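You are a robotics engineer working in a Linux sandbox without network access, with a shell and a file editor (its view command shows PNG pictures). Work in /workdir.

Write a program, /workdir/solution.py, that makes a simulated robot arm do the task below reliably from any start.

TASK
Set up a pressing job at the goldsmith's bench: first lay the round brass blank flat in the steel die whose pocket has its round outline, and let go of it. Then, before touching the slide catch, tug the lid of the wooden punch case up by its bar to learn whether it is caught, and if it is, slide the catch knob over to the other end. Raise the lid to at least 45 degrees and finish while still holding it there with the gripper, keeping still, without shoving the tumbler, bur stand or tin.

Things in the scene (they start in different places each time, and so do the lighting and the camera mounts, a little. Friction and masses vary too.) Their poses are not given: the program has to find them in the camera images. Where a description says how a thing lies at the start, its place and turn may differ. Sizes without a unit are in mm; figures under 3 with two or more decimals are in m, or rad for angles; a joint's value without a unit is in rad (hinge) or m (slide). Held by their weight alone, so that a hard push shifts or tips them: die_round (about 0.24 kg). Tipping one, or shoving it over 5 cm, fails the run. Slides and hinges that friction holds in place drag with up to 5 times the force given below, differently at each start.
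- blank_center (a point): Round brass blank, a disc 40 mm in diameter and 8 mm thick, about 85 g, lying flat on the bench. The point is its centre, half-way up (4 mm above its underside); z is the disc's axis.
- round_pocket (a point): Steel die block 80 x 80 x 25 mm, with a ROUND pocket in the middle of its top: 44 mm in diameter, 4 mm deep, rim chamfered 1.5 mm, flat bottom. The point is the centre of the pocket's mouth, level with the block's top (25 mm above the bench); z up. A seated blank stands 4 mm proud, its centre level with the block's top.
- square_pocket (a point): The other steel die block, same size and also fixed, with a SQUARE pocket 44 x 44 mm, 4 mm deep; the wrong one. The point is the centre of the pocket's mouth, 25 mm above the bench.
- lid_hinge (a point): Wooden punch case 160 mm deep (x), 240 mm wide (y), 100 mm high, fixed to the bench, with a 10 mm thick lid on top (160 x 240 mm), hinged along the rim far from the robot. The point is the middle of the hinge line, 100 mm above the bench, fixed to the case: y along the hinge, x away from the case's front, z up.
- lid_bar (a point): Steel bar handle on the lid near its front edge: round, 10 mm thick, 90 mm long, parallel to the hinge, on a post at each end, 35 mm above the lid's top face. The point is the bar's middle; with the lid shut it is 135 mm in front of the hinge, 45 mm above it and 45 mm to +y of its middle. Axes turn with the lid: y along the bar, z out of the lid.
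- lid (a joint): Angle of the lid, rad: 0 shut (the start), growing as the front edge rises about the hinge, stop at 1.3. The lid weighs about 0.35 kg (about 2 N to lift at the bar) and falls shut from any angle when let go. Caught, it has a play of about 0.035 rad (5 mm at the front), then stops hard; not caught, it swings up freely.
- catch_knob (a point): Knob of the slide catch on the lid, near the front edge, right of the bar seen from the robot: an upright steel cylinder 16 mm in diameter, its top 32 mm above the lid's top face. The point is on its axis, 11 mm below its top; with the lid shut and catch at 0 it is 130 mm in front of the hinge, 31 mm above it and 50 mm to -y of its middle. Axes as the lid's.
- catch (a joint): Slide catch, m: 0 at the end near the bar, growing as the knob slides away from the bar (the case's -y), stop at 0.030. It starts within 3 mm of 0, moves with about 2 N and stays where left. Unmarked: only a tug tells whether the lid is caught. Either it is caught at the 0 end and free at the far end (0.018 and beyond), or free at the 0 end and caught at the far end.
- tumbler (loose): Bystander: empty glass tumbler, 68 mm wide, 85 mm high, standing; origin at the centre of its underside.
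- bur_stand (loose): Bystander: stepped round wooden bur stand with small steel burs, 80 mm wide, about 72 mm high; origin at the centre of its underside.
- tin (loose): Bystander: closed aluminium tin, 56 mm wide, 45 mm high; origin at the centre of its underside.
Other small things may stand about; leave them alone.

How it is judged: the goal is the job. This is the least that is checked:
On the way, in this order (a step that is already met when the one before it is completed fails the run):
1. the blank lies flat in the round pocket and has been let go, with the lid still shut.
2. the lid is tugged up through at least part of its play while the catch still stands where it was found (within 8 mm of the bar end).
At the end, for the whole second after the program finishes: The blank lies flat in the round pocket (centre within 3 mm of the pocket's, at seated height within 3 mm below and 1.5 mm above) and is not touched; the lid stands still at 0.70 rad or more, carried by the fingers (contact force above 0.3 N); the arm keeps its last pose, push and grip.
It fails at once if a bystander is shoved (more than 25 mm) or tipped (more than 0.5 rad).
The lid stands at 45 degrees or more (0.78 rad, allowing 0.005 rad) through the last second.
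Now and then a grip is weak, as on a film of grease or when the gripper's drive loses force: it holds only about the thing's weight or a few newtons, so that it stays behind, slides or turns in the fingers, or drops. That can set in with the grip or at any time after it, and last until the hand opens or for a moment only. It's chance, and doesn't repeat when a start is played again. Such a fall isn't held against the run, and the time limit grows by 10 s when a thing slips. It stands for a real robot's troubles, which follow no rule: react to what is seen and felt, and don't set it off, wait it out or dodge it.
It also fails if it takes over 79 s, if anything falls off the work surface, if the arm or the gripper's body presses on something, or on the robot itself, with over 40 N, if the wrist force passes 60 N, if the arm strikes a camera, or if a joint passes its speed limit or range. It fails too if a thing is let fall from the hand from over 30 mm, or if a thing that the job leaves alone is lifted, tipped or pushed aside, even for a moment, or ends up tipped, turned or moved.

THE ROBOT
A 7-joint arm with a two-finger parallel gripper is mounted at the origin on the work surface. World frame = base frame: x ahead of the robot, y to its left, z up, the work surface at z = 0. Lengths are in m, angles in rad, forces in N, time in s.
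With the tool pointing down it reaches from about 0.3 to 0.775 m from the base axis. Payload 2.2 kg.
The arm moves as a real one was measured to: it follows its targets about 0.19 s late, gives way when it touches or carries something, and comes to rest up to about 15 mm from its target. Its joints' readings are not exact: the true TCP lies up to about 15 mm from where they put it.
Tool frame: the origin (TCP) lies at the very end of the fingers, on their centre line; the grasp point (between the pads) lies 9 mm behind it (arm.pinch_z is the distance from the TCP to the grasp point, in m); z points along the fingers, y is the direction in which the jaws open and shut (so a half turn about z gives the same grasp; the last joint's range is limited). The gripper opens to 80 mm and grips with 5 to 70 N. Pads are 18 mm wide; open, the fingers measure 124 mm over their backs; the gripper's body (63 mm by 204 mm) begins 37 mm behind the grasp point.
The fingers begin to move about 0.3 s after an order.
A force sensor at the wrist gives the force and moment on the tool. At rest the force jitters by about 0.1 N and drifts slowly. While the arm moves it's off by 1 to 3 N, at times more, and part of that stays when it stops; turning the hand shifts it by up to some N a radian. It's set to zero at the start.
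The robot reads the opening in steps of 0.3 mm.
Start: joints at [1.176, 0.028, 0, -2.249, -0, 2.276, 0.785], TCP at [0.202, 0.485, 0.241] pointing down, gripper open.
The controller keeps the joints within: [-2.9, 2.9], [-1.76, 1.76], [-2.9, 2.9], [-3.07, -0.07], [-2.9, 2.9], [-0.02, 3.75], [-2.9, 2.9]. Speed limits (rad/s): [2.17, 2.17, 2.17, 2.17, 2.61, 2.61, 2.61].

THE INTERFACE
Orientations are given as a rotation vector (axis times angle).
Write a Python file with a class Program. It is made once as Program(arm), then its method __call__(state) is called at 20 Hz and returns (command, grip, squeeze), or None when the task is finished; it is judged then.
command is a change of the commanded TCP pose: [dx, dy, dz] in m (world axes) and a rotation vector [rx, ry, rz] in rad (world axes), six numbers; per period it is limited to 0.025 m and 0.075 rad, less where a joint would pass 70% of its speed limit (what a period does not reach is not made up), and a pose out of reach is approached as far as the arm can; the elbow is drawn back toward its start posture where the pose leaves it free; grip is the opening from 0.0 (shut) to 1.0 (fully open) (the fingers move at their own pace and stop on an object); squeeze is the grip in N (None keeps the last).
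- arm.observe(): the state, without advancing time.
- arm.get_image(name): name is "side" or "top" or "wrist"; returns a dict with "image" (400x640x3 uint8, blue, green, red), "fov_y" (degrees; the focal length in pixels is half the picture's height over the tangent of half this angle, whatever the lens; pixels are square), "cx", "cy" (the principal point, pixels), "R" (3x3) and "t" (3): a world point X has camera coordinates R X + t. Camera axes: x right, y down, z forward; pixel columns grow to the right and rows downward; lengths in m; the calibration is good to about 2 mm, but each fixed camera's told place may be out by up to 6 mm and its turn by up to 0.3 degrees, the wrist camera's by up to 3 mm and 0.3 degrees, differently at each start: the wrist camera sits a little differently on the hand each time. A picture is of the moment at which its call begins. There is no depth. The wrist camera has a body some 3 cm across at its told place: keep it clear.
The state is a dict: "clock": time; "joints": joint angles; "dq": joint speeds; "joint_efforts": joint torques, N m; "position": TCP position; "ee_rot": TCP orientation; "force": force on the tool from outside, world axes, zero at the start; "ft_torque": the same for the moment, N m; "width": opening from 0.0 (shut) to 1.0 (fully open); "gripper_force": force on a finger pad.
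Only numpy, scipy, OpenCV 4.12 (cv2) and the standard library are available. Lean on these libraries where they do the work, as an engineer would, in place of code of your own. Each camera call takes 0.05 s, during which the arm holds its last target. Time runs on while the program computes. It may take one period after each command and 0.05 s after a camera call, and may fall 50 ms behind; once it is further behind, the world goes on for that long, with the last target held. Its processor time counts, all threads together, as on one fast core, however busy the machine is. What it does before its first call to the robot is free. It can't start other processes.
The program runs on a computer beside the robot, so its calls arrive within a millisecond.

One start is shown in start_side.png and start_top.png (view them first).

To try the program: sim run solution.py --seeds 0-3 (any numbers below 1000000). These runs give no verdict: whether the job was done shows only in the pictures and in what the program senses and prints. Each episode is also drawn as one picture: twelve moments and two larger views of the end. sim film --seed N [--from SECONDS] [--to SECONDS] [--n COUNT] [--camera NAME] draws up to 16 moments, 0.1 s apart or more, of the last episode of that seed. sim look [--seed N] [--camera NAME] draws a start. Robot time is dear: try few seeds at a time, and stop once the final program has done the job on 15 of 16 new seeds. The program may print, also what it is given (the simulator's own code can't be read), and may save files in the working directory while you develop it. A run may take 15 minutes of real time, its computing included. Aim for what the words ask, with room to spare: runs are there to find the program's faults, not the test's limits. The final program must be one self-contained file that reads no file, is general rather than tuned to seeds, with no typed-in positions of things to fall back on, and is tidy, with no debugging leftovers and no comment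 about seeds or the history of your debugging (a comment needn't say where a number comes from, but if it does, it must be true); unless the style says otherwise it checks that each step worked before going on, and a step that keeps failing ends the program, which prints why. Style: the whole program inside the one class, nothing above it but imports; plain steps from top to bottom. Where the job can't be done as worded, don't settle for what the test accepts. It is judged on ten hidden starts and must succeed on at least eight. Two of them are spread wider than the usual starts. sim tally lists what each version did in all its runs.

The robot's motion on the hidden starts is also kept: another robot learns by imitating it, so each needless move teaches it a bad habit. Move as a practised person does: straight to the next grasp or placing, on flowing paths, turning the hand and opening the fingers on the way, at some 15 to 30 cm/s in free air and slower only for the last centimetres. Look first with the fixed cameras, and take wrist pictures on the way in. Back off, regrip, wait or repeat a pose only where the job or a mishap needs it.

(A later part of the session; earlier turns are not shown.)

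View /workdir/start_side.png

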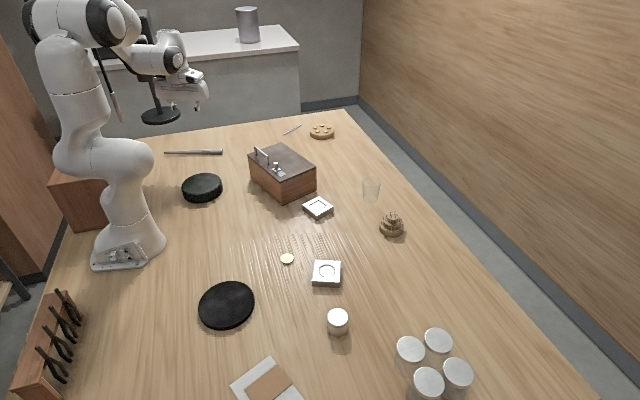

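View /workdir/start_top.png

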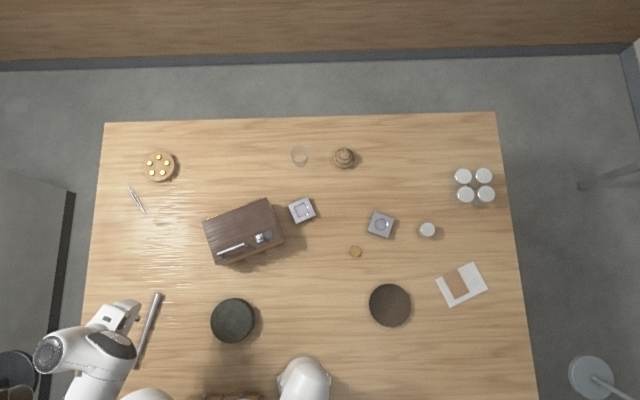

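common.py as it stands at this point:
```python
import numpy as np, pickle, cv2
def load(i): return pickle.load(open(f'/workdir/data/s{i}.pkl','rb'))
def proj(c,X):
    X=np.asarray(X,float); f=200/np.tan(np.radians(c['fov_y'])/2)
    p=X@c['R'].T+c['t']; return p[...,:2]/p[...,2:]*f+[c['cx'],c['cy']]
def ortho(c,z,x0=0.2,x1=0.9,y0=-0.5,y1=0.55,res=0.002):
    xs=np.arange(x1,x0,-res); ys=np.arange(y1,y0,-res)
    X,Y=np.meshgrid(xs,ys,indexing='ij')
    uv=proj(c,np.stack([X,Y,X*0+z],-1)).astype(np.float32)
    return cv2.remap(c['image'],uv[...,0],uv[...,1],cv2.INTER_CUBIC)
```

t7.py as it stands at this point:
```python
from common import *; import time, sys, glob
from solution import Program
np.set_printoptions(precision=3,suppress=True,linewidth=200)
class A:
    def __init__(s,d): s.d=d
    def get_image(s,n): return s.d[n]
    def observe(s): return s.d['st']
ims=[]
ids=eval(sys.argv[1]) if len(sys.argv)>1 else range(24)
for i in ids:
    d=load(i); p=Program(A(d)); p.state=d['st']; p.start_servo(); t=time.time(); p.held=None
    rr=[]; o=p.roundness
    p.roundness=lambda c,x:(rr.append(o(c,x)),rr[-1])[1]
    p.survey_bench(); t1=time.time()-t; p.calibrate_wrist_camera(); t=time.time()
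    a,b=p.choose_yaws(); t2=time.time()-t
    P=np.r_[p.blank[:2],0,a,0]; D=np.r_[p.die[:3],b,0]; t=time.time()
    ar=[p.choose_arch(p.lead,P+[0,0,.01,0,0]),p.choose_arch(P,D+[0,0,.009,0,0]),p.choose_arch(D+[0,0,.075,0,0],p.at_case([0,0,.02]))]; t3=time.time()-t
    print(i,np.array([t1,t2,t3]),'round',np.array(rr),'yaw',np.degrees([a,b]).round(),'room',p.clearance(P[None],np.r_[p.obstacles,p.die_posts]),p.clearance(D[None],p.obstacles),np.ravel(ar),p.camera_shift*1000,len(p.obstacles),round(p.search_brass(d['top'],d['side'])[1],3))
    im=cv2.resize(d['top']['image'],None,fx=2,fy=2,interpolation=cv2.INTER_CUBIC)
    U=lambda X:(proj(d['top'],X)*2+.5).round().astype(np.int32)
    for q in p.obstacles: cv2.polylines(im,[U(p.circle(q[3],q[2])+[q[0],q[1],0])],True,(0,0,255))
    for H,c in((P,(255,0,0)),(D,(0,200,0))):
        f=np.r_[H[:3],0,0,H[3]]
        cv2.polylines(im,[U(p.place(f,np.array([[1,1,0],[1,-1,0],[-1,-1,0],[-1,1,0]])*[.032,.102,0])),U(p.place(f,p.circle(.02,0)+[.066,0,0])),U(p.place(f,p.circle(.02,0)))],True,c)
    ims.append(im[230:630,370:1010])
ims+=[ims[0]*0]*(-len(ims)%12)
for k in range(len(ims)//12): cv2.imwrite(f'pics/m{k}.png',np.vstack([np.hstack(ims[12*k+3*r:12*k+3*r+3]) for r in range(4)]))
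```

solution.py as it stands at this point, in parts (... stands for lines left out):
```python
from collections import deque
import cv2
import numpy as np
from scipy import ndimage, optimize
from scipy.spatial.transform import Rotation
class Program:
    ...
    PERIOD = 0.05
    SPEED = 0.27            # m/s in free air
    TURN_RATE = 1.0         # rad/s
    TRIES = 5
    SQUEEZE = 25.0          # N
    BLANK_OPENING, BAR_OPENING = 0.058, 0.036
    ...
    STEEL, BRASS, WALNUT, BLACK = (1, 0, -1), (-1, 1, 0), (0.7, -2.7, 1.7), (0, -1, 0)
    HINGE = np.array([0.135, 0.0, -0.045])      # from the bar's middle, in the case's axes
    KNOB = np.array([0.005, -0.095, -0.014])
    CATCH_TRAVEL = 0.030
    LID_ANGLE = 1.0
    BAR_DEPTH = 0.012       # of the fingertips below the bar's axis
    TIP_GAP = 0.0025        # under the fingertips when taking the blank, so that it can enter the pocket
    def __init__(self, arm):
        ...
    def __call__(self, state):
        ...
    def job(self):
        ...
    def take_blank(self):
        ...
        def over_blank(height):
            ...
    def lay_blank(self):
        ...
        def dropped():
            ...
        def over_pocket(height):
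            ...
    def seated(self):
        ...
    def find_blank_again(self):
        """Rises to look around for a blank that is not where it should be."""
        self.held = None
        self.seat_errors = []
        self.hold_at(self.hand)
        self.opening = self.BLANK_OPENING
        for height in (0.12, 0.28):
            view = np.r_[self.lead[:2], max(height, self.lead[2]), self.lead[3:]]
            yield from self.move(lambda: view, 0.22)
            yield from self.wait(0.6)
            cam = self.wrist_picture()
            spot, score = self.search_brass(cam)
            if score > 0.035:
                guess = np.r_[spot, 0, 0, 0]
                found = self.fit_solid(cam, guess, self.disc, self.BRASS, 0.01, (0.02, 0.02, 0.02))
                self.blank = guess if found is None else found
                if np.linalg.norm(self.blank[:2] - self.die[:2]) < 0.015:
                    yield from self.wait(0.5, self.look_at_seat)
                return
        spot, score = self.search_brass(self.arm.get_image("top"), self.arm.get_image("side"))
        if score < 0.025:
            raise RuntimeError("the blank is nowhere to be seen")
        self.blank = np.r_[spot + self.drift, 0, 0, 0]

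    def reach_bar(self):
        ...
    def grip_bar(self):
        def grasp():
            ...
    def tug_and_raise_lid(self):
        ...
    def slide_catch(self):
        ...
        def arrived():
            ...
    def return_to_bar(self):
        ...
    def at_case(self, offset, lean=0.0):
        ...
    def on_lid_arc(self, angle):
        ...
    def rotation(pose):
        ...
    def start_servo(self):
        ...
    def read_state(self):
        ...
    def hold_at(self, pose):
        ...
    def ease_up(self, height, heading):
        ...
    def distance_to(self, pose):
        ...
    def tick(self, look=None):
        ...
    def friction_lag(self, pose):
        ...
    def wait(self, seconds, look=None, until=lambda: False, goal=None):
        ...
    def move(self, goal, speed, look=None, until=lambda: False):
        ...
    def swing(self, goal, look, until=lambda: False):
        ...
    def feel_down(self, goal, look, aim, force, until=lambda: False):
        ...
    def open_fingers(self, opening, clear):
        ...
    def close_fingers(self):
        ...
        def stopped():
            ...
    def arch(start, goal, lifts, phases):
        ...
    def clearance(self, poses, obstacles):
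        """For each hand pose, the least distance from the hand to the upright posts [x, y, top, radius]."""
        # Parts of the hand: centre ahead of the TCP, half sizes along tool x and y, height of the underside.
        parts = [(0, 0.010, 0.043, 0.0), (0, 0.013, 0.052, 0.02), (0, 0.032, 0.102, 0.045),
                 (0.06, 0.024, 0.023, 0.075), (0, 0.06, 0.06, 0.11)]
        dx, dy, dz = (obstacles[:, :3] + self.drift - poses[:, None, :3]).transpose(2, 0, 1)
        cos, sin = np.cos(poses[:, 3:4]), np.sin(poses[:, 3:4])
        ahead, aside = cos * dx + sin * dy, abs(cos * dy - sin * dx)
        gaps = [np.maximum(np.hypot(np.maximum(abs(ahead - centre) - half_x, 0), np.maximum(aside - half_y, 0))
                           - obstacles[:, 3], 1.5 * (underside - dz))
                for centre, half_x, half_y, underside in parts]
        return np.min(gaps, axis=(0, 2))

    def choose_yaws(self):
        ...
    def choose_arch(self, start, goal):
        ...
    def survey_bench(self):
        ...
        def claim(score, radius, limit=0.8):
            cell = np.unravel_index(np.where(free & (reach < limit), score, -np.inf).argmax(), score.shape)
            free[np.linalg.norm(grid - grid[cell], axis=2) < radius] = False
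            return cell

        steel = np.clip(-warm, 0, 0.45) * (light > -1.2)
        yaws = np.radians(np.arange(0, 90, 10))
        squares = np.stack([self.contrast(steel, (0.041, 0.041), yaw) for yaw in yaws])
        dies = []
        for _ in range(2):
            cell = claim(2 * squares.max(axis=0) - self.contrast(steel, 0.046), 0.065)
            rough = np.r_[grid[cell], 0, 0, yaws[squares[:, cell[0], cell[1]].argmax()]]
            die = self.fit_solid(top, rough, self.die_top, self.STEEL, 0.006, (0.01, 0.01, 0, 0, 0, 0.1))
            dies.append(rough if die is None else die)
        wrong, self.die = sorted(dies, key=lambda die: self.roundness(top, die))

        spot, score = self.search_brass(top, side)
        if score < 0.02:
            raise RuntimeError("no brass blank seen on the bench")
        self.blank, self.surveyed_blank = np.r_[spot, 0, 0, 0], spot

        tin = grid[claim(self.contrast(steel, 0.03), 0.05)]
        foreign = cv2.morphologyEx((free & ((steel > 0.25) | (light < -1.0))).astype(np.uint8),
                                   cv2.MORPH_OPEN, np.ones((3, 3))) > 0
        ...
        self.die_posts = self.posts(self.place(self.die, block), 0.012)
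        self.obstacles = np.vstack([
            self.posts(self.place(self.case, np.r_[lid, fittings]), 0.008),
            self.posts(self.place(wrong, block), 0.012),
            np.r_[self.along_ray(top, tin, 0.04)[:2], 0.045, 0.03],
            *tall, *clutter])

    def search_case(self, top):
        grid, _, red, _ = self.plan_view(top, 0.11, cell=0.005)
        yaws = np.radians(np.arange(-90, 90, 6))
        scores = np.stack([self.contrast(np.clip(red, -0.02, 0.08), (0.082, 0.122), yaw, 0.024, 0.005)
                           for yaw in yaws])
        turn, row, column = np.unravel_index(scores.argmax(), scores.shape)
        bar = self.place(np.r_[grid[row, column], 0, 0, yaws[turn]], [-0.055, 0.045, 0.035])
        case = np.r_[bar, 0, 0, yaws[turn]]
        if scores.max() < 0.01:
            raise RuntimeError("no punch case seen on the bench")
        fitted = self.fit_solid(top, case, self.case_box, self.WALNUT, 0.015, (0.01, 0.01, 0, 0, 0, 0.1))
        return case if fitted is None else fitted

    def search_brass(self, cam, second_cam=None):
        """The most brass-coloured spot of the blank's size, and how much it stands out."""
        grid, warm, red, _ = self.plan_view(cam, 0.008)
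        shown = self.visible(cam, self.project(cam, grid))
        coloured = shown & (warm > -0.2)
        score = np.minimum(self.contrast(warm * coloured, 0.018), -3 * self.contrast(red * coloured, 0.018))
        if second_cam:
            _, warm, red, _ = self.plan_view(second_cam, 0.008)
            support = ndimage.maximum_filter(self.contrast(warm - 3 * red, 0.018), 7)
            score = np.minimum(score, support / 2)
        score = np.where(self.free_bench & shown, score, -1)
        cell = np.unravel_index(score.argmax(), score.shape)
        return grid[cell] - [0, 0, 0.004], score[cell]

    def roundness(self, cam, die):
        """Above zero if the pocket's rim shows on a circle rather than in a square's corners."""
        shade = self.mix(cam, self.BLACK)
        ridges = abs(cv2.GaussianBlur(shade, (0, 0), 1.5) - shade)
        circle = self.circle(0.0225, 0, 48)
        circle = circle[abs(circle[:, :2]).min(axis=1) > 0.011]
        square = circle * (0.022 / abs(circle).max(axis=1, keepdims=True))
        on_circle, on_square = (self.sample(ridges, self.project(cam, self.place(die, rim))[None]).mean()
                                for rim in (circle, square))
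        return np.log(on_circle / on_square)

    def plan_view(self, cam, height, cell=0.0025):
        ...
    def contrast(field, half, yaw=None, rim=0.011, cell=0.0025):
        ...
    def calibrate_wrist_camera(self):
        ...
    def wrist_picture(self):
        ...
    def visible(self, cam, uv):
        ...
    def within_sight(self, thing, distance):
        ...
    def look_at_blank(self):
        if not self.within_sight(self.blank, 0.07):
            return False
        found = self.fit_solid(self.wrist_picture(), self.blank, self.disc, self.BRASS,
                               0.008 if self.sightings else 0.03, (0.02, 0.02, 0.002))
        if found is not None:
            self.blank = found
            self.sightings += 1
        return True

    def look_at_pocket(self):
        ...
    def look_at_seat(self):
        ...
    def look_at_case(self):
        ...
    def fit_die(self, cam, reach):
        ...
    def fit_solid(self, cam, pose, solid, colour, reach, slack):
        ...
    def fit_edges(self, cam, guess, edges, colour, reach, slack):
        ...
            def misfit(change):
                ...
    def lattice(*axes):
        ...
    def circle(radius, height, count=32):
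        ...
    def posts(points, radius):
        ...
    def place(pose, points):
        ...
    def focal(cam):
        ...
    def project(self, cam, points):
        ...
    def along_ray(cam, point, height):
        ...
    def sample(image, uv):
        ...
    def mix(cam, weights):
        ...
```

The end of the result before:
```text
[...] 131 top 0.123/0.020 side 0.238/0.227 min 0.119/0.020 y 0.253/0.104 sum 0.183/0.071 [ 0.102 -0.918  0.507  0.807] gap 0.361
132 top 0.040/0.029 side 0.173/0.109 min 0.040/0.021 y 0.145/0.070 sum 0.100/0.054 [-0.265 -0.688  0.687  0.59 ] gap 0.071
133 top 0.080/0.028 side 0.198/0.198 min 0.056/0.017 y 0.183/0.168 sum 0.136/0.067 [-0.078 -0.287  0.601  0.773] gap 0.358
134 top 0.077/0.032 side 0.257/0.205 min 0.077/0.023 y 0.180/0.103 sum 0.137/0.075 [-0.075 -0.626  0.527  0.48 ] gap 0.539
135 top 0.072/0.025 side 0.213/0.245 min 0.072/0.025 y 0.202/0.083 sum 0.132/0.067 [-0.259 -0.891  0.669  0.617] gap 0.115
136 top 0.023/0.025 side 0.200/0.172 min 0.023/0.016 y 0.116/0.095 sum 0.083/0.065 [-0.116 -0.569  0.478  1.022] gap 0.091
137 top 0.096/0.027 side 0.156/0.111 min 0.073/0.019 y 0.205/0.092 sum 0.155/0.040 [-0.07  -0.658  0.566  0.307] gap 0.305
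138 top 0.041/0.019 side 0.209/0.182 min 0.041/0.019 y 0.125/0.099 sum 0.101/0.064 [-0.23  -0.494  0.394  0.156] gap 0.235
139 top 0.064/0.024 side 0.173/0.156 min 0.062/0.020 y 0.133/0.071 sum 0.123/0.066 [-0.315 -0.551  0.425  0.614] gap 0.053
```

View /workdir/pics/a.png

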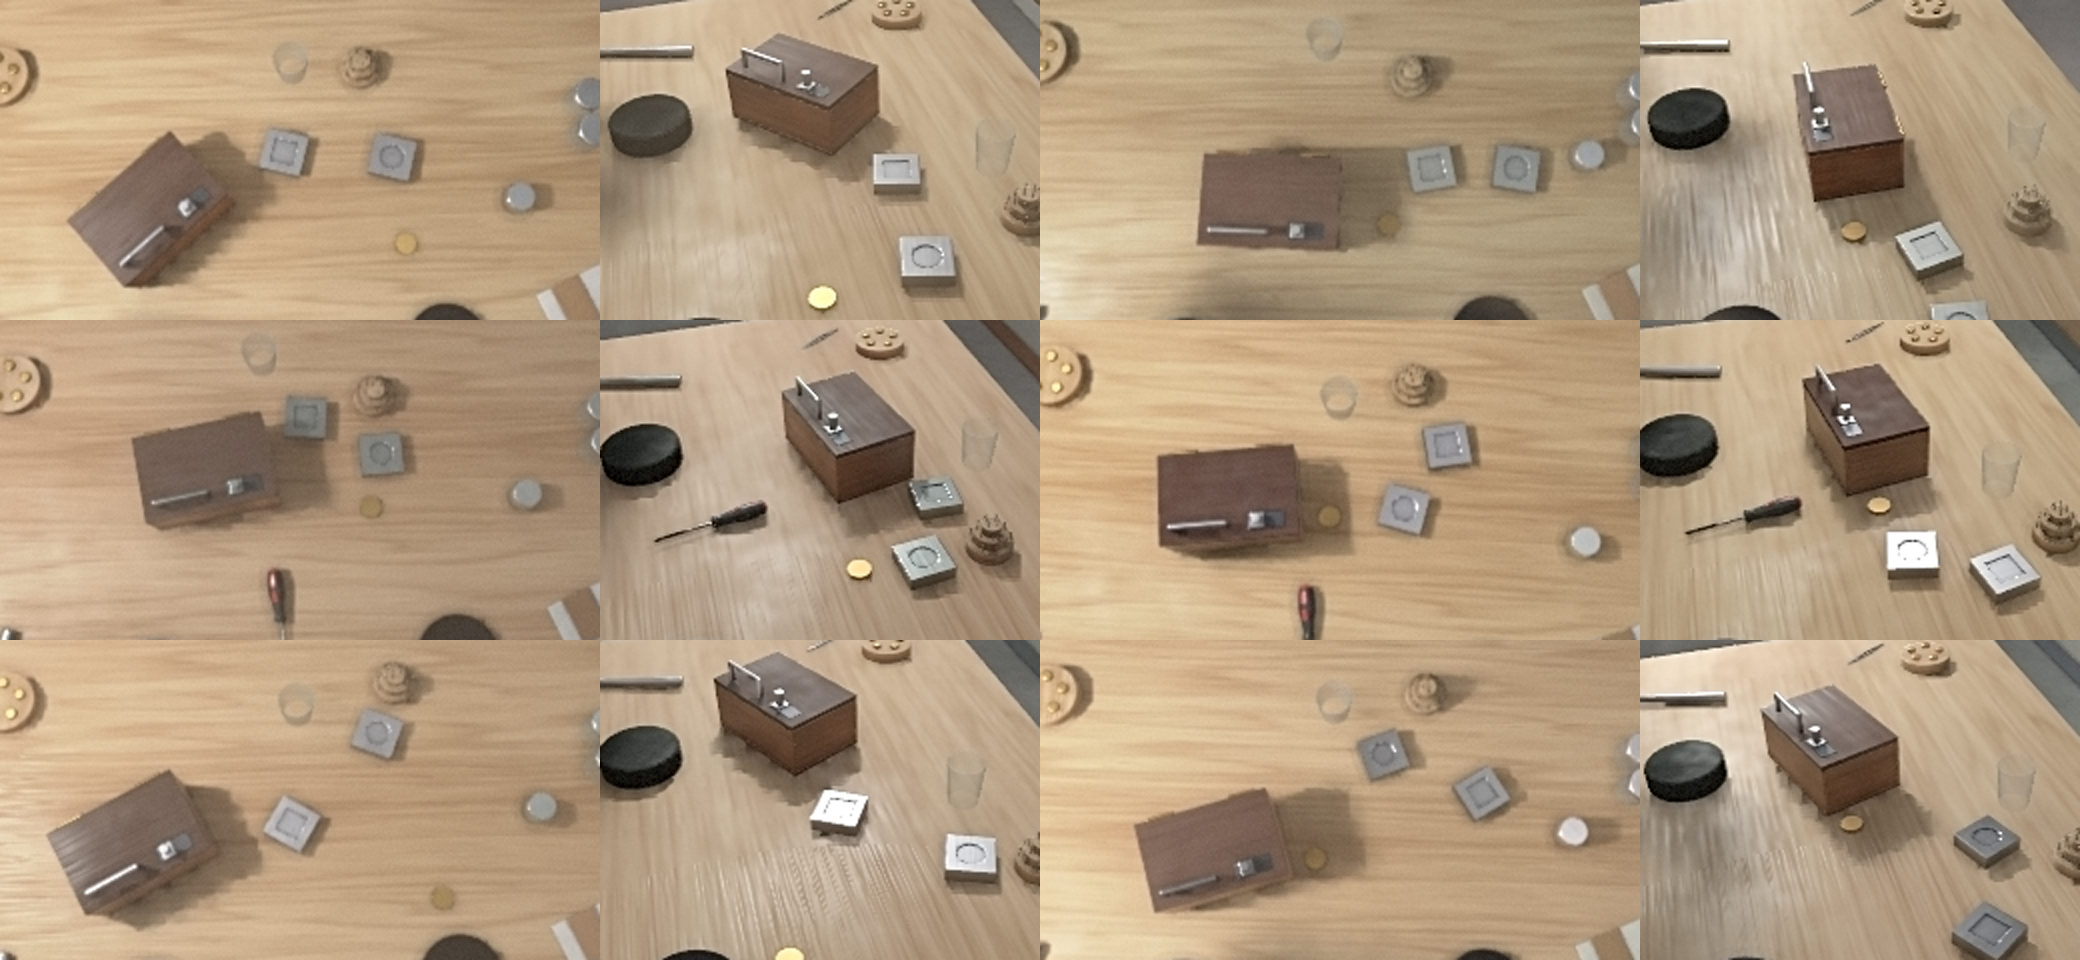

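```bash
cd /workdir; cat > t14.py <<'E'
from common import *; from solution import Program; from scipy import ndimage
np.set_printoptions(precision=3,suppress=True,linewidth=200)
class A:
    def __init__(s,d): s.d=d
    def get_image(s,n): return s.d[n]
    def observe(s): return s.d['st']
from collections import defaultdict
res=defaultdict(list); cs=defaultdict(list)
for i in [*range(24),*range(100,140)]:
    d=load(i); p=Program(A(d)); p.state=d['st']; p.start_servo(); p.survey_bench()
    g,w,r,l=p.plan_view(d['top'],.008); m=w>-.2
    a,b=p.contrast(w*m,.018),-3*p.contrast(r*m,.018); st=np.minimum(a,b)
    _,w2,r2,l2=p.plan_view(d['side'],.008); su=ndimage.maximum_filter(p.contrast(w2-3*r2,.018),7)
    m2=w2>-.25
    s2=ndimage.maximum_filter(np.minimum(p.contrast(w2*m2,.018),-3*p.contrast(r2*m2,.018)),7)
    sd=np.sqrt(np.maximum(cv2.blur(l*l,(8,8))-cv2.blur(l,(8,8))**2,0))
    near=np.linalg.norm(g-p.blank[:3],axis=2)<.02; far=p.free_bench&(np.linalg.norm(g-p.blank[:3],axis=2)>.03)
    for n,s in dict(cur=np.minimum(st,su/2),cursd=np.minimum(st,su/2)-.2*sd,two=st+s2/2,twosd=st+s2/2-.3*sd,geo=np.sqrt(np.maximum(a,0)*np.maximum(b,0))+np.minimum(s2,.08)/2-.3*sd).items(): res[n].append((s[near].max(),s[far].max(),i))
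    yaws=np.radians(np.arange(-90,90,6))
    G,W,R,Lg=p.plan_view(d['top'],.11,cell=.005); _,W2,R2,L2=p.plan_view(d['side'],.11,cell=.005)
    f=lambda R,L,k:np.clip(R,-.02,.08)+k*np.clip(-L,-.1,.6)
    for n,F in dict(cur=f(R,Lg,0),dark=f(R,Lg,.1),dark2=f(R,Lg,.2),both=f(R,Lg,.1)+.5*f(R2,L2,.1)).items():
        sc=np.stack([p.contrast(F,(.082,.122),y,.024,.005) for y in yaws]); k,u,v=np.unravel_index(sc.argmax(),sc.shape)
        c=np.r_[p.place(np.r_[G[u,v],0,0,yaws[k]],[-.055,.045,.035]),0,0,yaws[k]]
        ft=p.fit_solid(d['top'],c,p.case_box,p.WALNUT,.02,(.01,.01,0,0,0,.1))
        fs=None if ft is None else p.fit_solid(d['side'],ft,p.case_box,p.WALNUT,.012,(.01,.01,0,0,0,.1))
        cs[n].append((i,sc.max(),99 if ft is None else np.linalg.norm((ft-c)[:2])*1000,99 if fs is None else np.linalg.norm((ft-fs)[:2])*1000))
for n,v in res.items():
    v=np.array(v); q=v[:,1]/v[:,0]; o=np.argsort(-q)[:4]; print(n,v[:,0].min().round(3),v[:,1].max().round(3),q[o],v[o,2])
for n,v in cs.items():
    v=np.array(v); print(n,v[:,1].min().round(3),'topfail',v[v[:,2]==99,0],'maxmove',np.sort(v[v[:,2]<99,2])[-3:],'sidefail',v[v[:,3]==99,0],np.sort(v[v[:,3]<99,3])[-3:])
E
python3 t14.py
```

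```text
cur 0.023 0.041 [0.751 0.716 0.698 0.66 ] [116. 136.  18. 109.]
cursd 0.02 0.023 [0.52  0.463 0.444 0.398] [ 18. 116. 132. 138.]
two 0.035 0.071 [1.    0.918 0.883 0.88 ] [116. 136. 108. 124.]
twosd 0.031 0.054 [0.76  0.758 0.709 0.63 ] [ 19. 124. 108.  23.]
geo 0.055 0.052 [0.567 0.51  0.493 0.458] [115. 136.  18. 108.]
cur 0.019 topfail [105. 122. 125.] maxmove [16.272 16.328 27.72 ] sidefail [105. 122. 125.] [17.888 18.065 18.934]
dark 0.046 topfail [  2. 102. 105. 111. 125. 131.] maxmove [11.874 11.911 16.328] sidefail [  2. 102. 105. 111. 125. 131.] [17.285 17.888 19.214]
dark2 0.077 topfail [  2.  10.  12.  13.  20. 102. 104. 105. 109. 111. 118. 121. 122. 125. 131.] maxmove [11.343 11.403 11.911] sidefail [  2.  10.  12.  13.  20. 102. 104. 105. 109. 111. 118. 121. 122. 125. 131.] [16.745 17.032 17.285]
both 0.058 topfail [  0.   2.   9.  10.  13.  14.  20. 101. 102. 103. 104. 105. 109. 110. 111. 115. 118. 121. 122. 125. 130. 131. 134. 135.] maxmove [12.76  13.83  21.101] sidefail [  0.   2.   9.  10.  11.  13.  14.  20. 101. 102. 103. 104. 105. 109. 110. 111. 115. 118. 121. 122. 125. 130. 131. 134. 135.] [16.745 17.032 17.285]
```

```bash
cd /workdir; cat > t15.py <<'E'
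from common import *; from solution import Program
from collections import defaultdict
np.set_printoptions(precision=3,suppress=True,linewidth=200)
p=Program(None); cs=defaultdict(list); ims=[]
for i in [*range(24),*range(100,140)]:
    d=load(i); yaws=np.radians(np.arange(-90,90,6))
    G,W,R,Lg=p.plan_view(d['top'],.11,cell=.005); _,W2,R2,L2=p.plan_view(d['side'],.11,cell=.005)
    f=lambda R,W,k:np.clip(R-k*np.minimum(W,0),-.02,.06)
    if i in(105,122,125,2): ims.append(np.hstack([cv2.applyColorMap(np.clip(128+x*1200,0,255).astype(np.uint8),cv2.COLORMAP_TURBO) for x in (R,f(R,W,.15),f(R,W,.3),R2,Lg/10)]))
    for n,F in dict(k0=f(R,W,0),k15=f(R,W,.15),k3=f(R,W,.3),k15d=f(R,W,.15)*np.clip(-Lg*4,0,1),k15s=f(R,W,.15)+.3*f(R2,W2,.15),k15d2=f(R,W,.15)+.03*np.clip(-Lg,0,.5)).items():
        sc=np.stack([p.contrast(F,(.082,.122),y,.024,.005) for y in yaws]); k,u,v=np.unravel_index(sc.argmax(),sc.shape)
        c=np.r_[p.place(np.r_[G[u,v],0,0,yaws[k]],[-.055,.045,.035]),0,0,yaws[k]]
        ft=p.fit_solid(d['top'],c,p.case_box,p.WALNUT,.03,(.01,.01,0,0,0,.1))
        cs[n].append((i,sc.max(),99 if ft is None else np.linalg.norm((ft-c)[:2])*1000))
for n,v in cs.items():
    v=np.array(v); print(n,v[:,1].min().round(3),'topfail',v[v[:,2]==99,0],'maxmove',np.sort(v[v[:,2]<99,2])[-3:])
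cv2.imwrite('pics/a.png',cv2.resize(np.vstack(ims),None,fx=1.5,fy=1.5))
E
python3 t15.py
```

View /workdir/pics/a.png

```text
k0 0.018 topfail [122. 125.] maxmove [27.705 50.164 52.239]
k15 0.027 topfail [] maxmove [13.294 13.856 23.355]
k3 0.035 topfail [ 11.  16.  23. 104. 107. 109. 114. 115. 118. 119. 125. 126. 134.] maxmove [13.294 13.856 19.258]
k15d 0.03 topfail [] maxmove [14.457 19.159 23.355]
k15s 0.028 topfail [105.] maxmove [13.856 14.456 23.355]
k15d2 0.034 topfail [ 23. 104.] maxmove [13.294 13.856 19.258]
```

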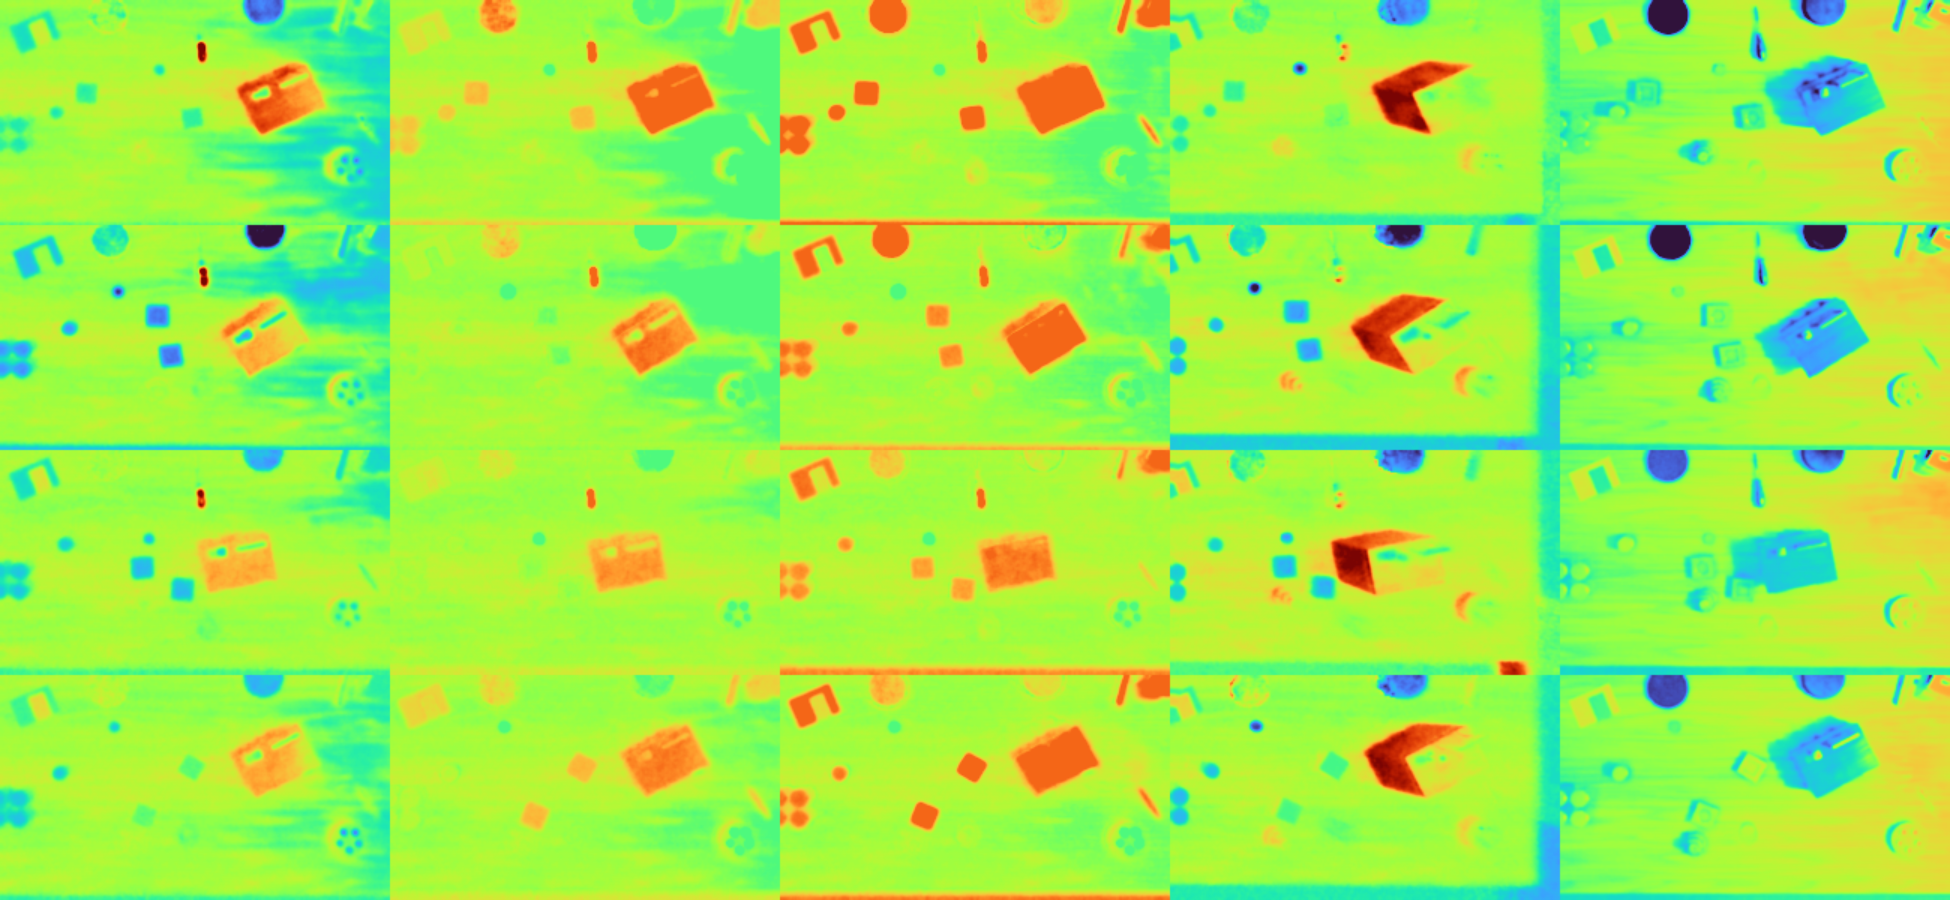

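```bash
cd /workdir; python3 - <<'E'
s=open('solution.py').read()
def R(a,b):
    global s
    assert s.count(a)==1,(s.count(a),a)
    s=s.replace(a,b)
def B(a,b,new):
    global s
    i=s.index(a); j=s.index(b,i); s=s[:i]+new+s[j:]
B("    def search_case","    def search_brass",'''    def search_case(self, top):
        """The best lid-sized patch of dark red wood and steel whose outline also fits the case."""
        grid, warm, red, light = self.plan_view(top, 0.11, cell=0.005)
        lid = np.clip(red - 0.15 * np.minimum(warm, 0), -0.02, 0.06) * np.clip(-4 * light, 0, 1)
        yaws = np.radians(np.arange(-90, 90, 6))
        scores = np.stack([self.contrast(lid, (0.082, 0.122), yaw, 0.024, 0.005) for yaw in yaws])
        scores *= abs(np.linalg.norm(grid[..., :2], axis=2) - 0.58) < 0.25
        for _ in range(8):
            turn, row, column = np.unravel_index(scores.argmax(), scores.shape)
            bar = self.place(np.r_[grid[row, column], 0, 0, yaws[turn]], [-0.055, 0.045, 0.035])
            case = self.fit_solid(top, np.r_[bar, 0, 0, yaws[turn]], self.case_box, self.WALNUT,
                                  0.03, (0.01, 0.01, 0, 0, 0, 0.1))
            if case is not None:
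                return case
            scores[turn][np.linalg.norm(grid - grid[row, column], axis=2) < 0.03] = 0
        raise RuntimeError("no punch case seen on the bench")

''')
R("""        grid, warm, red, _ = self.plan_view(cam, 0.008)
""","""        grid, warm, red, light = self.plan_view(cam, 0.008)
""")
R("""        score = np.where(self.free_bench & shown, score, -1)
""","""        patchiness = np.sqrt(np.maximum(cv2.blur(light ** 2, (8, 8)) - cv2.blur(light, (8, 8)) ** 2, 0))
        score = np.where(self.free_bench & shown, score - 0.2 * patchiness, -1)
""")
R("The most brass-coloured spot","The most evenly brass-coloured spot")
R("if score < 0.02:","if score < 0.008:")
R("if score < 0.025:","if score < 0.02:")
R("if score > 0.035:","if score > 0.03:")
R("key=lambda die: self.roundness(top, die))","key=lambda die: self.roundness(top, die) + self.roundness(side, die))")
R("""        shade = self.mix(cam, self.BLACK)
""","""        die = self.fit_solid(cam, die, self.die_top, self.STEEL, 0.012, (0.01, 0.01))
        if die is None:
            return 0.0
        shade = self.mix(cam, self.BLACK)
""")
R("(0, 0.06, 0.06, 0.11)]","(0, 0.046, 0.046, 0.112)]")
R("self.within_sight(self.blank, 0.07)","self.within_sight(self.blank, 0.10)")
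open('solution.py','w').write(s)
E
OMP_NUM_THREADS=1 python3 t7.py "[*range(100,140),*range(24)]" | cut -c1-120 | awk '{print}' ; python3 -c "
import cv2,numpy as np
cv2.imwrite('pics/a.png',cv2.resize(np.vstack([np.hstack([cv2.imread(f'pics/m{k}.png') for k in kk]) for kk in((0,1),(2,3))]),None,fx=.52,fy=.52,interpolation=cv2.INTER_AREA))"
cat > t16.py <<'E'
from common import *; from solution import Program; import glob
class A:
    def __init__(s,d): s.d=d
    def get_image(s,n): return s.d[n]
    def observe(s): return s.d['st']
for i in range(7,20):
    d=load(i); p=Program(A(d)); p.state=d['st']; p.start_servo(); p.survey_bench()
    L,F,P=pickle.load(open(f'data/r{i}.pkl','rb')); o=[]
    for f in F:
        if f['t']>0 and f['hand'][2]>.085 and f['held'] is None and f['colour']!=p.STEEL and 'on_hand' in f['cam']:
            sp,sc=p.search_brass(f['cam']); o.append(('%.3f'%sc)+('' if f['colour']==p.WALNUT or f['r'] is None else '@%d'%(1000*np.linalg.norm((sp-f['r'][:3])[:2]))))
    print(i,o)
E
python3 t16.py
```

View /workdir/pics/a.png

```text
100 [0.544 0.002 0.004] round [-0.116 -0.021  0.489  0.526] yaw [71. 72.] room [0.03] [0.025] [0.    0.12  0.084 0.12  0
101 [0.507 0.002 0.004] round [-0.372 -0.579  0.207  0.606] yaw [61. 63.] room [0.065] [0.024] [0.    0.12  0.084 0.12  
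102 [0.359 0.001 0.002] round [ 0.463  0.658 -0.443 -0.314] yaw [ 97. 106.] room [0.03] [0.044] [0.    0.12  0.084 0.12 
103 [0.308 0.002 0.004] round [ 0.606  0.776 -0.206 -0.339] yaw [162. 155.] room [0.023] [0.034] [0.    0.12  0.204 0.12
104 [0.309 0.002 0.002] round [ 0.729  0.488 -0.251 -0.691] yaw [65. 67.] room [0.027] [0.025] [0.    0.12  0.084 0.12  
105 [0.307 0.002 0.002] round [-0.291 -0.409  0.699  0.828] yaw [94. 98.] room [0.022] [0.055] [0.    0.12  0.084 0.12  
106 [0.305 0.002 0.003] round [-0.398 -0.24   0.464  0.714] yaw [92. 97.] room [0.03] [0.031] [0.    0.12  0.134 0.12  0
107 [0.308 0.002 0.002] round [ 0.739  0.225 -0.268 -0.123] yaw [103. 110.] room [0.022] [0.047] [0.    0.12  0.084 0.12
108 [0.311 0.002 0.007] round [ 0.624  0.483 -0.424 -0.986] yaw [-76. -40.] room [0.003] [0.068] [0.    0.3   0.084 0.12
109 [0.387 0.003 0.005] round [-0.143 -0.797  0.528  0.341] yaw [77. 78.] room [0.036] [0.022] [0.    0.12  0.134 0.12  
110 [0.361 0.002 0.004] round [ 0.58   0.577 -0.281 -0.315] yaw [102. 107.] room [0.025] [0.022] [0.    0.12  0.204 0.12
111 [0.309 0.002 0.004] round [ 0.365  0.541 -0.278 -0.619] yaw [64. 64.] room [0.027] [0.022] [0.    0.12  0.204 0.12  
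112 [0.317 0.002 0.004] round [-0.137 -0.628  0.563  0.623] yaw [38. 51.] room [0.023] [0.022] [0.    0.12  0.204 0.12  
113 [0.314 0.002 0.003] round [ 0.64   0.79  -0.164 -0.766] yaw [49. 46.] room [0.033] [0.024] [0.    0.23  0.084 0.12  
114 [0.315 0.002 0.002] round [ 0.682  0.409 -0.116 -0.978] yaw [54. 48.] room [0.03] [0.009] [0.    0.12  0.084 0.12  0
115 [0.311 0.001 0.002] round [ 0.824  0.651 -0.251 -0.445] yaw [81. 85.] room [0.03] [0.023] [0.    0.12  0.084 0.12  0
116 [0.32  0.001 0.004] round [ 0.452  0.581 -0.095 -0.99 ] yaw [89. 95.] room [0.027] [0.024] [0.    0.23  0.204 0.12  
117 [0.313 0.003 0.006] round [ 0.327  0.767 -0.181 -0.632] yaw [106. 106.] room [0.022] [0.029] [0.    0.12  0.204 0.12
118 [0.309 0.001 0.002] round [ 0.508 -0.031 -0.297 -0.883] yaw [84. 87.] room [0.079] [0.016] [0.    0.12  0.084 0.12  
119 [0.32  0.002 0.002] round [-0.298 -0.229  0.694  0.573] yaw [80. 84.] room [0.026] [0.03] [0.    0.12  0.084 0.12  0
120 [0.314 0.002 0.002] round [ 0.45   0.242  0.034 -0.347] yaw [106.  96.] room [0.024] [0.026] [0.    0.12  0.084 0.12
121 [0.314 0.001 0.002] round [-0.433 -0.655  0.812  0.643] yaw [ 95. 102.] room [0.044] [0.084] [0.    0.12  0.084 0.12
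122 [0.31  0.001 0.003] round [ 0.487  0.74  -0.031 -0.34 ] yaw [145. 137.] room [0.025] [0.028] [0.    0.17  0.204 0.12
123 [0.344 0.003 0.004] round [ 0.295  0.415 -0.163 -1.055] yaw [64. 63.] room [0.034] [0.022] [0.    0.12  0.084 0.12  
124 [0.385 0.003 0.004] round [-0.469 -0.398  0.571  0.825] yaw [129. 132.] room [0.022] [0.042] [0.    0.12  0.084 0.12
125 [0.505 0.002 0.006] round [-0.392 -0.646  0.452  0.653] yaw [1. 6.] room [0.019] [0.021] [0.    0.23  0.084 0.12  0.
126 [0.47  0.003 0.004] round [ 0.626  0.471 -0.266 -0.403] yaw [63. 62.] room [0.035] [0.022] [0.    0.12  0.084 0.12  
127 [0.52  0.003 0.004] round [-0.338 -0.73   0.598  0.759] yaw [64. 65.] room [0.068] [0.025] [0.    0.12  0.084 0.12  
128 [0.417 0.002 0.004] round [-0.122 -0.607  0.697  0.761] yaw [92. 99.] room [0.031] [0.055] [0.06  0.17  0.084 0.12  
129 [0.311 0.002 0.002] round [-0.247 -0.032  0.231  0.436] yaw [84. 90.] room [0.023] [0.031] [0.    0.12  0.084 0.12  
130 [0.316 0.002 0.002] round [ 0.234  0.864  0.114 -1.032] yaw [81. 84.] room [0.027] [0.024] [0.    0.12  0.084 0.12  
131 [0.305 0.002 0.003] round [ 0.11  -0.918  0.482  0.807] yaw [81. 86.] room [0.036] [0.043] [0.    0.12  0.084 0.12  
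132 [0.345 0.002 0.006] round [-0.268 -0.688  0.677  0.59 ] yaw [54. 87.] room [0.012] [0.026] [0.    0.3   0.134 0.17  
133 [0.309 0.001 0.002] round [ 0.599  0.773 -0.074 -0.287] yaw [92. 99.] room [0.052] [0.068] [0.    0.12  0.084 0.12  
134 [0.304 0.001 0.002] round [-0.072 -0.626  0.535  0.48 ] yaw [105. 114.] room [0.071] [0.054] [0.    0.12  0.084 0.12
135 [0.307 0.002 0.007] round [ 0.681  0.617 -0.261 -0.891] yaw [55. 52.] room [0.029] [0.028] [0.18  0.3   0.084 0.12  
136 [0.306 0.001 0.006] round [ 0.479  1.022 -0.117 -0.569] yaw [-73. -40.] room [0.023] [0.042] [0.    0.3   0.084 0.12
137 [0.318 0.002 0.003] round [ 0.554  0.307 -0.068 -0.658] yaw [-29. -55.] room [0.03] [0.024] [0.    0.12  0.084 0.12 
138 [0.307 0.001 0.002] round [-0.235 -0.494  0.393  0.156] yaw [70. 69.] room [0.088] [0.024] [0.    0.12  0.084 0.12  
139 [0.308 0.002 0.007] round [-0.314 -0.551  0.411  0.614] yaw [-71.   1.] room [0.003] [0.028] [0.    0.3   0.084 0.12
0 [0.305 0.002 0.004] round [ 0.251  0.798 -0.369 -0.707] yaw [23. 29.] room [0.023] [0.026] [0.    0.12  0.204 0.12  0.
1 [0.31  0.002 0.002] round [ 0.48   0.031 -0.615 -0.464] yaw [91. 97.] room [0.077] [0.039] [0.    0.12  0.084 0.12  0.
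2 [0.302 0.002 0.002] round [-0.309 -1.022  0.45   0.268] yaw [87. 93.] room [0.061] [0.05] [0.    0.12  0.084 0.12  0.0
3 [0.32  0.002 0.004] round [ 0.051 -0.318  0.57   0.844] yaw [54. 71.] room [0.026] [0.034] [0.    0.12  0.204 0.12  0.
4 [0.302 0.002 0.003] round [ 0.37   0.379  0.02  -0.532] yaw [ -68. -102.] room [0.03] [0.023] [0.    0.12  0.134 0.12 
5 [0.303 0.002 0.004] round [ 0.746  0.47  -0.719 -0.649] yaw [79. 82.] room [0.03] [0.022] [0.    0.12  0.204 0.12  0.0
6 [0.303 0.002 0.004] round [ 0.234  0.337 -0.201  0.04 ] yaw [130. 148.] room [0.03] [0.016] [0.    0.23  0.134 0.12  0
7 [0.316 0.002 0.002] round [ 0.318  0.423 -0.361 -0.576] yaw [-19.   5.] room [0.017] [0.022] [0.    0.12  0.084 0.12  
8 [0.312 0.002 0.003] round [-0.097 -0.285  0.5    0.727] yaw [84. 90.] room [0.022] [0.023] [0.    0.12  0.084 0.12  0.
9 [0.307 0.002 0.003] round [ 0.752  0.452  0.053 -0.651] yaw [89. 93.] room [0.03] [0.022] [0.    0.12  0.084 0.12  0.0
10 [0.307 0.002 0.002] round [ 0.227  0.627 -0.258 -0.785] yaw [ 94. 102.] room [0.044] [0.055] [0.    0.12  0.084 0.12 
11 [0.311 0.002 0.006] round [ 0.599  0.434 -0.319 -0.86 ] yaw [75. 76.] room [0.029] [0.072] [0.    0.3   0.204 0.12  0
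12 [0.304 0.002 0.005] round [ 0.511  0.748  0.044 -0.615] yaw [90. 86.] room [0.023] [0.034] [0.    0.23  0.204 0.12  0
13 [0.377 0.003 0.005] round [-0.172 -0.655  0.435  0.431] yaw [111. 121.] room [0.03] [0.026] [0.    0.12  0.134 0.12  
14 [0.305 0.002 0.004] round [ 0.533  0.828 -0.281 -0.46 ] yaw [118. 120.] room [0.023] [0.036] [0.    0.17  0.204 0.12 
15 [0.408 0.002 0.004] round [ 0.664  0.513 -0.433 -0.47 ] yaw [58. 57.] room [0.033] [0.016] [0.    0.12  0.084 0.12  0
16 [0.517 0.003 0.004] round [ 0.676  0.832 -0.478 -0.919] yaw [17.  6.] room [0.03] [0.019] [0.    0.12  0.084 0.12  0.
17 [0.509 0.002 0.004] round [ 0.57   0.422 -0.134 -0.497] yaw [22. 20.] room [0.014] [0.021] [0.    0.12  0.084 0.12  0
18 [0.51  0.002 0.002] round [ 0.791  0.137 -0.271 -0.441] yaw [76. 79.] room [0.051] [0.028] [0.    0.12  0.084 0.12  0
19 [0.298 0.002 0.002] round [ 0.601  0.833  0.195 -0.489] yaw [68. 67.] room [0.03] [0.038] [0.    0.12  0.084 0.12  0.
20 [0.307 0.002 0.002] round [ 0.486  0.368 -0.299 -0.766] yaw [103. 131.] room [0.024] [0.025] [0.    0.12  0.084 0.12 
21 [0.3   0.002 0.003] round [-0.29  -0.393  0.463  0.756] yaw [77. 82.] room [0.03] [0.071] [0.    0.12  0.204 0.12  0.
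22 [0.302 0.002 0.002] round [ 0.809 -0.11  -0.124  0.175] yaw [ 97. 105.] room [0.03] [0.057] [0.    0.12  0.084 0.12  
23 [0.301 0.002 0.005] round [ 0.537  0.796 -0.125 -1.085] yaw [82. 74.] room [0.022] [0.023] [0.    0.3   0.084 0.12  0
7 ['0.028', '0.034', '0.031', '0.037', '0.042']
8 ['0.142@2', '0.016', '0.028', '0.029', '0.021', '0.025']
9 ['0.085@5', '0.028', '0.017', '0.018', '0.024', '0.027']
10 ['0.103@1', '0.036', '0.043', '0.033', '0.038']
11 ['0.124@7', '0.126@8', '0.124@7', '0.125@8', '0.130@10', '0.022', '0.026', '0.021', '0.020', '0.024', '0.021', '0.023']
12 ['0.082@5', '0.040@1', '0.040@3', '0.043@4', '0.041@18', '0.043@2', '0.040@0', '0.041@2', '0.034@1', '0.029', '0.027', '0.034', '0.036', '0.055', '0.019', '0.018', '0.044']
13 ['0.093@3', '0.105@3', '0.107@2', '0.107@2', '0.108@2', '0.107@1', '0.106@1', '0.105@1', '0.035', '0.054', '0.026', '0.037', '0.042', '0.047', '0.054']
14 ['0.074@1', '0.082@3', '0.080@3', '0.081@3', '0.082@4', '0.078@2', '0.079@1', '0.080@0', '0.043', '0.027', '0.018', '0.020', '0.037', '0.019', '0.018', '0.017']
15 ['0.001@105', '0.077@4', '0.075@4', '0.076@6', '0.076@6', '0.077@4', '0.077@2', '0.061', '0.039', '0.035', '0.038', '0.037', '0.040', '0.033', '0.037']
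16 ['0.086@2', '0.075@8', '0.075@14', '0.075@9', '0.075@6', '0.023', '0.022', '0.031', '0.027', '0.029', '0.022', '0.028']
17 ['0.068@2', '0.019', '0.015', '0.017', '0.014', '0.030', '0.010', '0.011']
18 ['0.006@10', '0.031', '0.046', '0.042', '0.038']
19 ['0.073@8', '0.023', '0.021', '0.021', '0.017']
```

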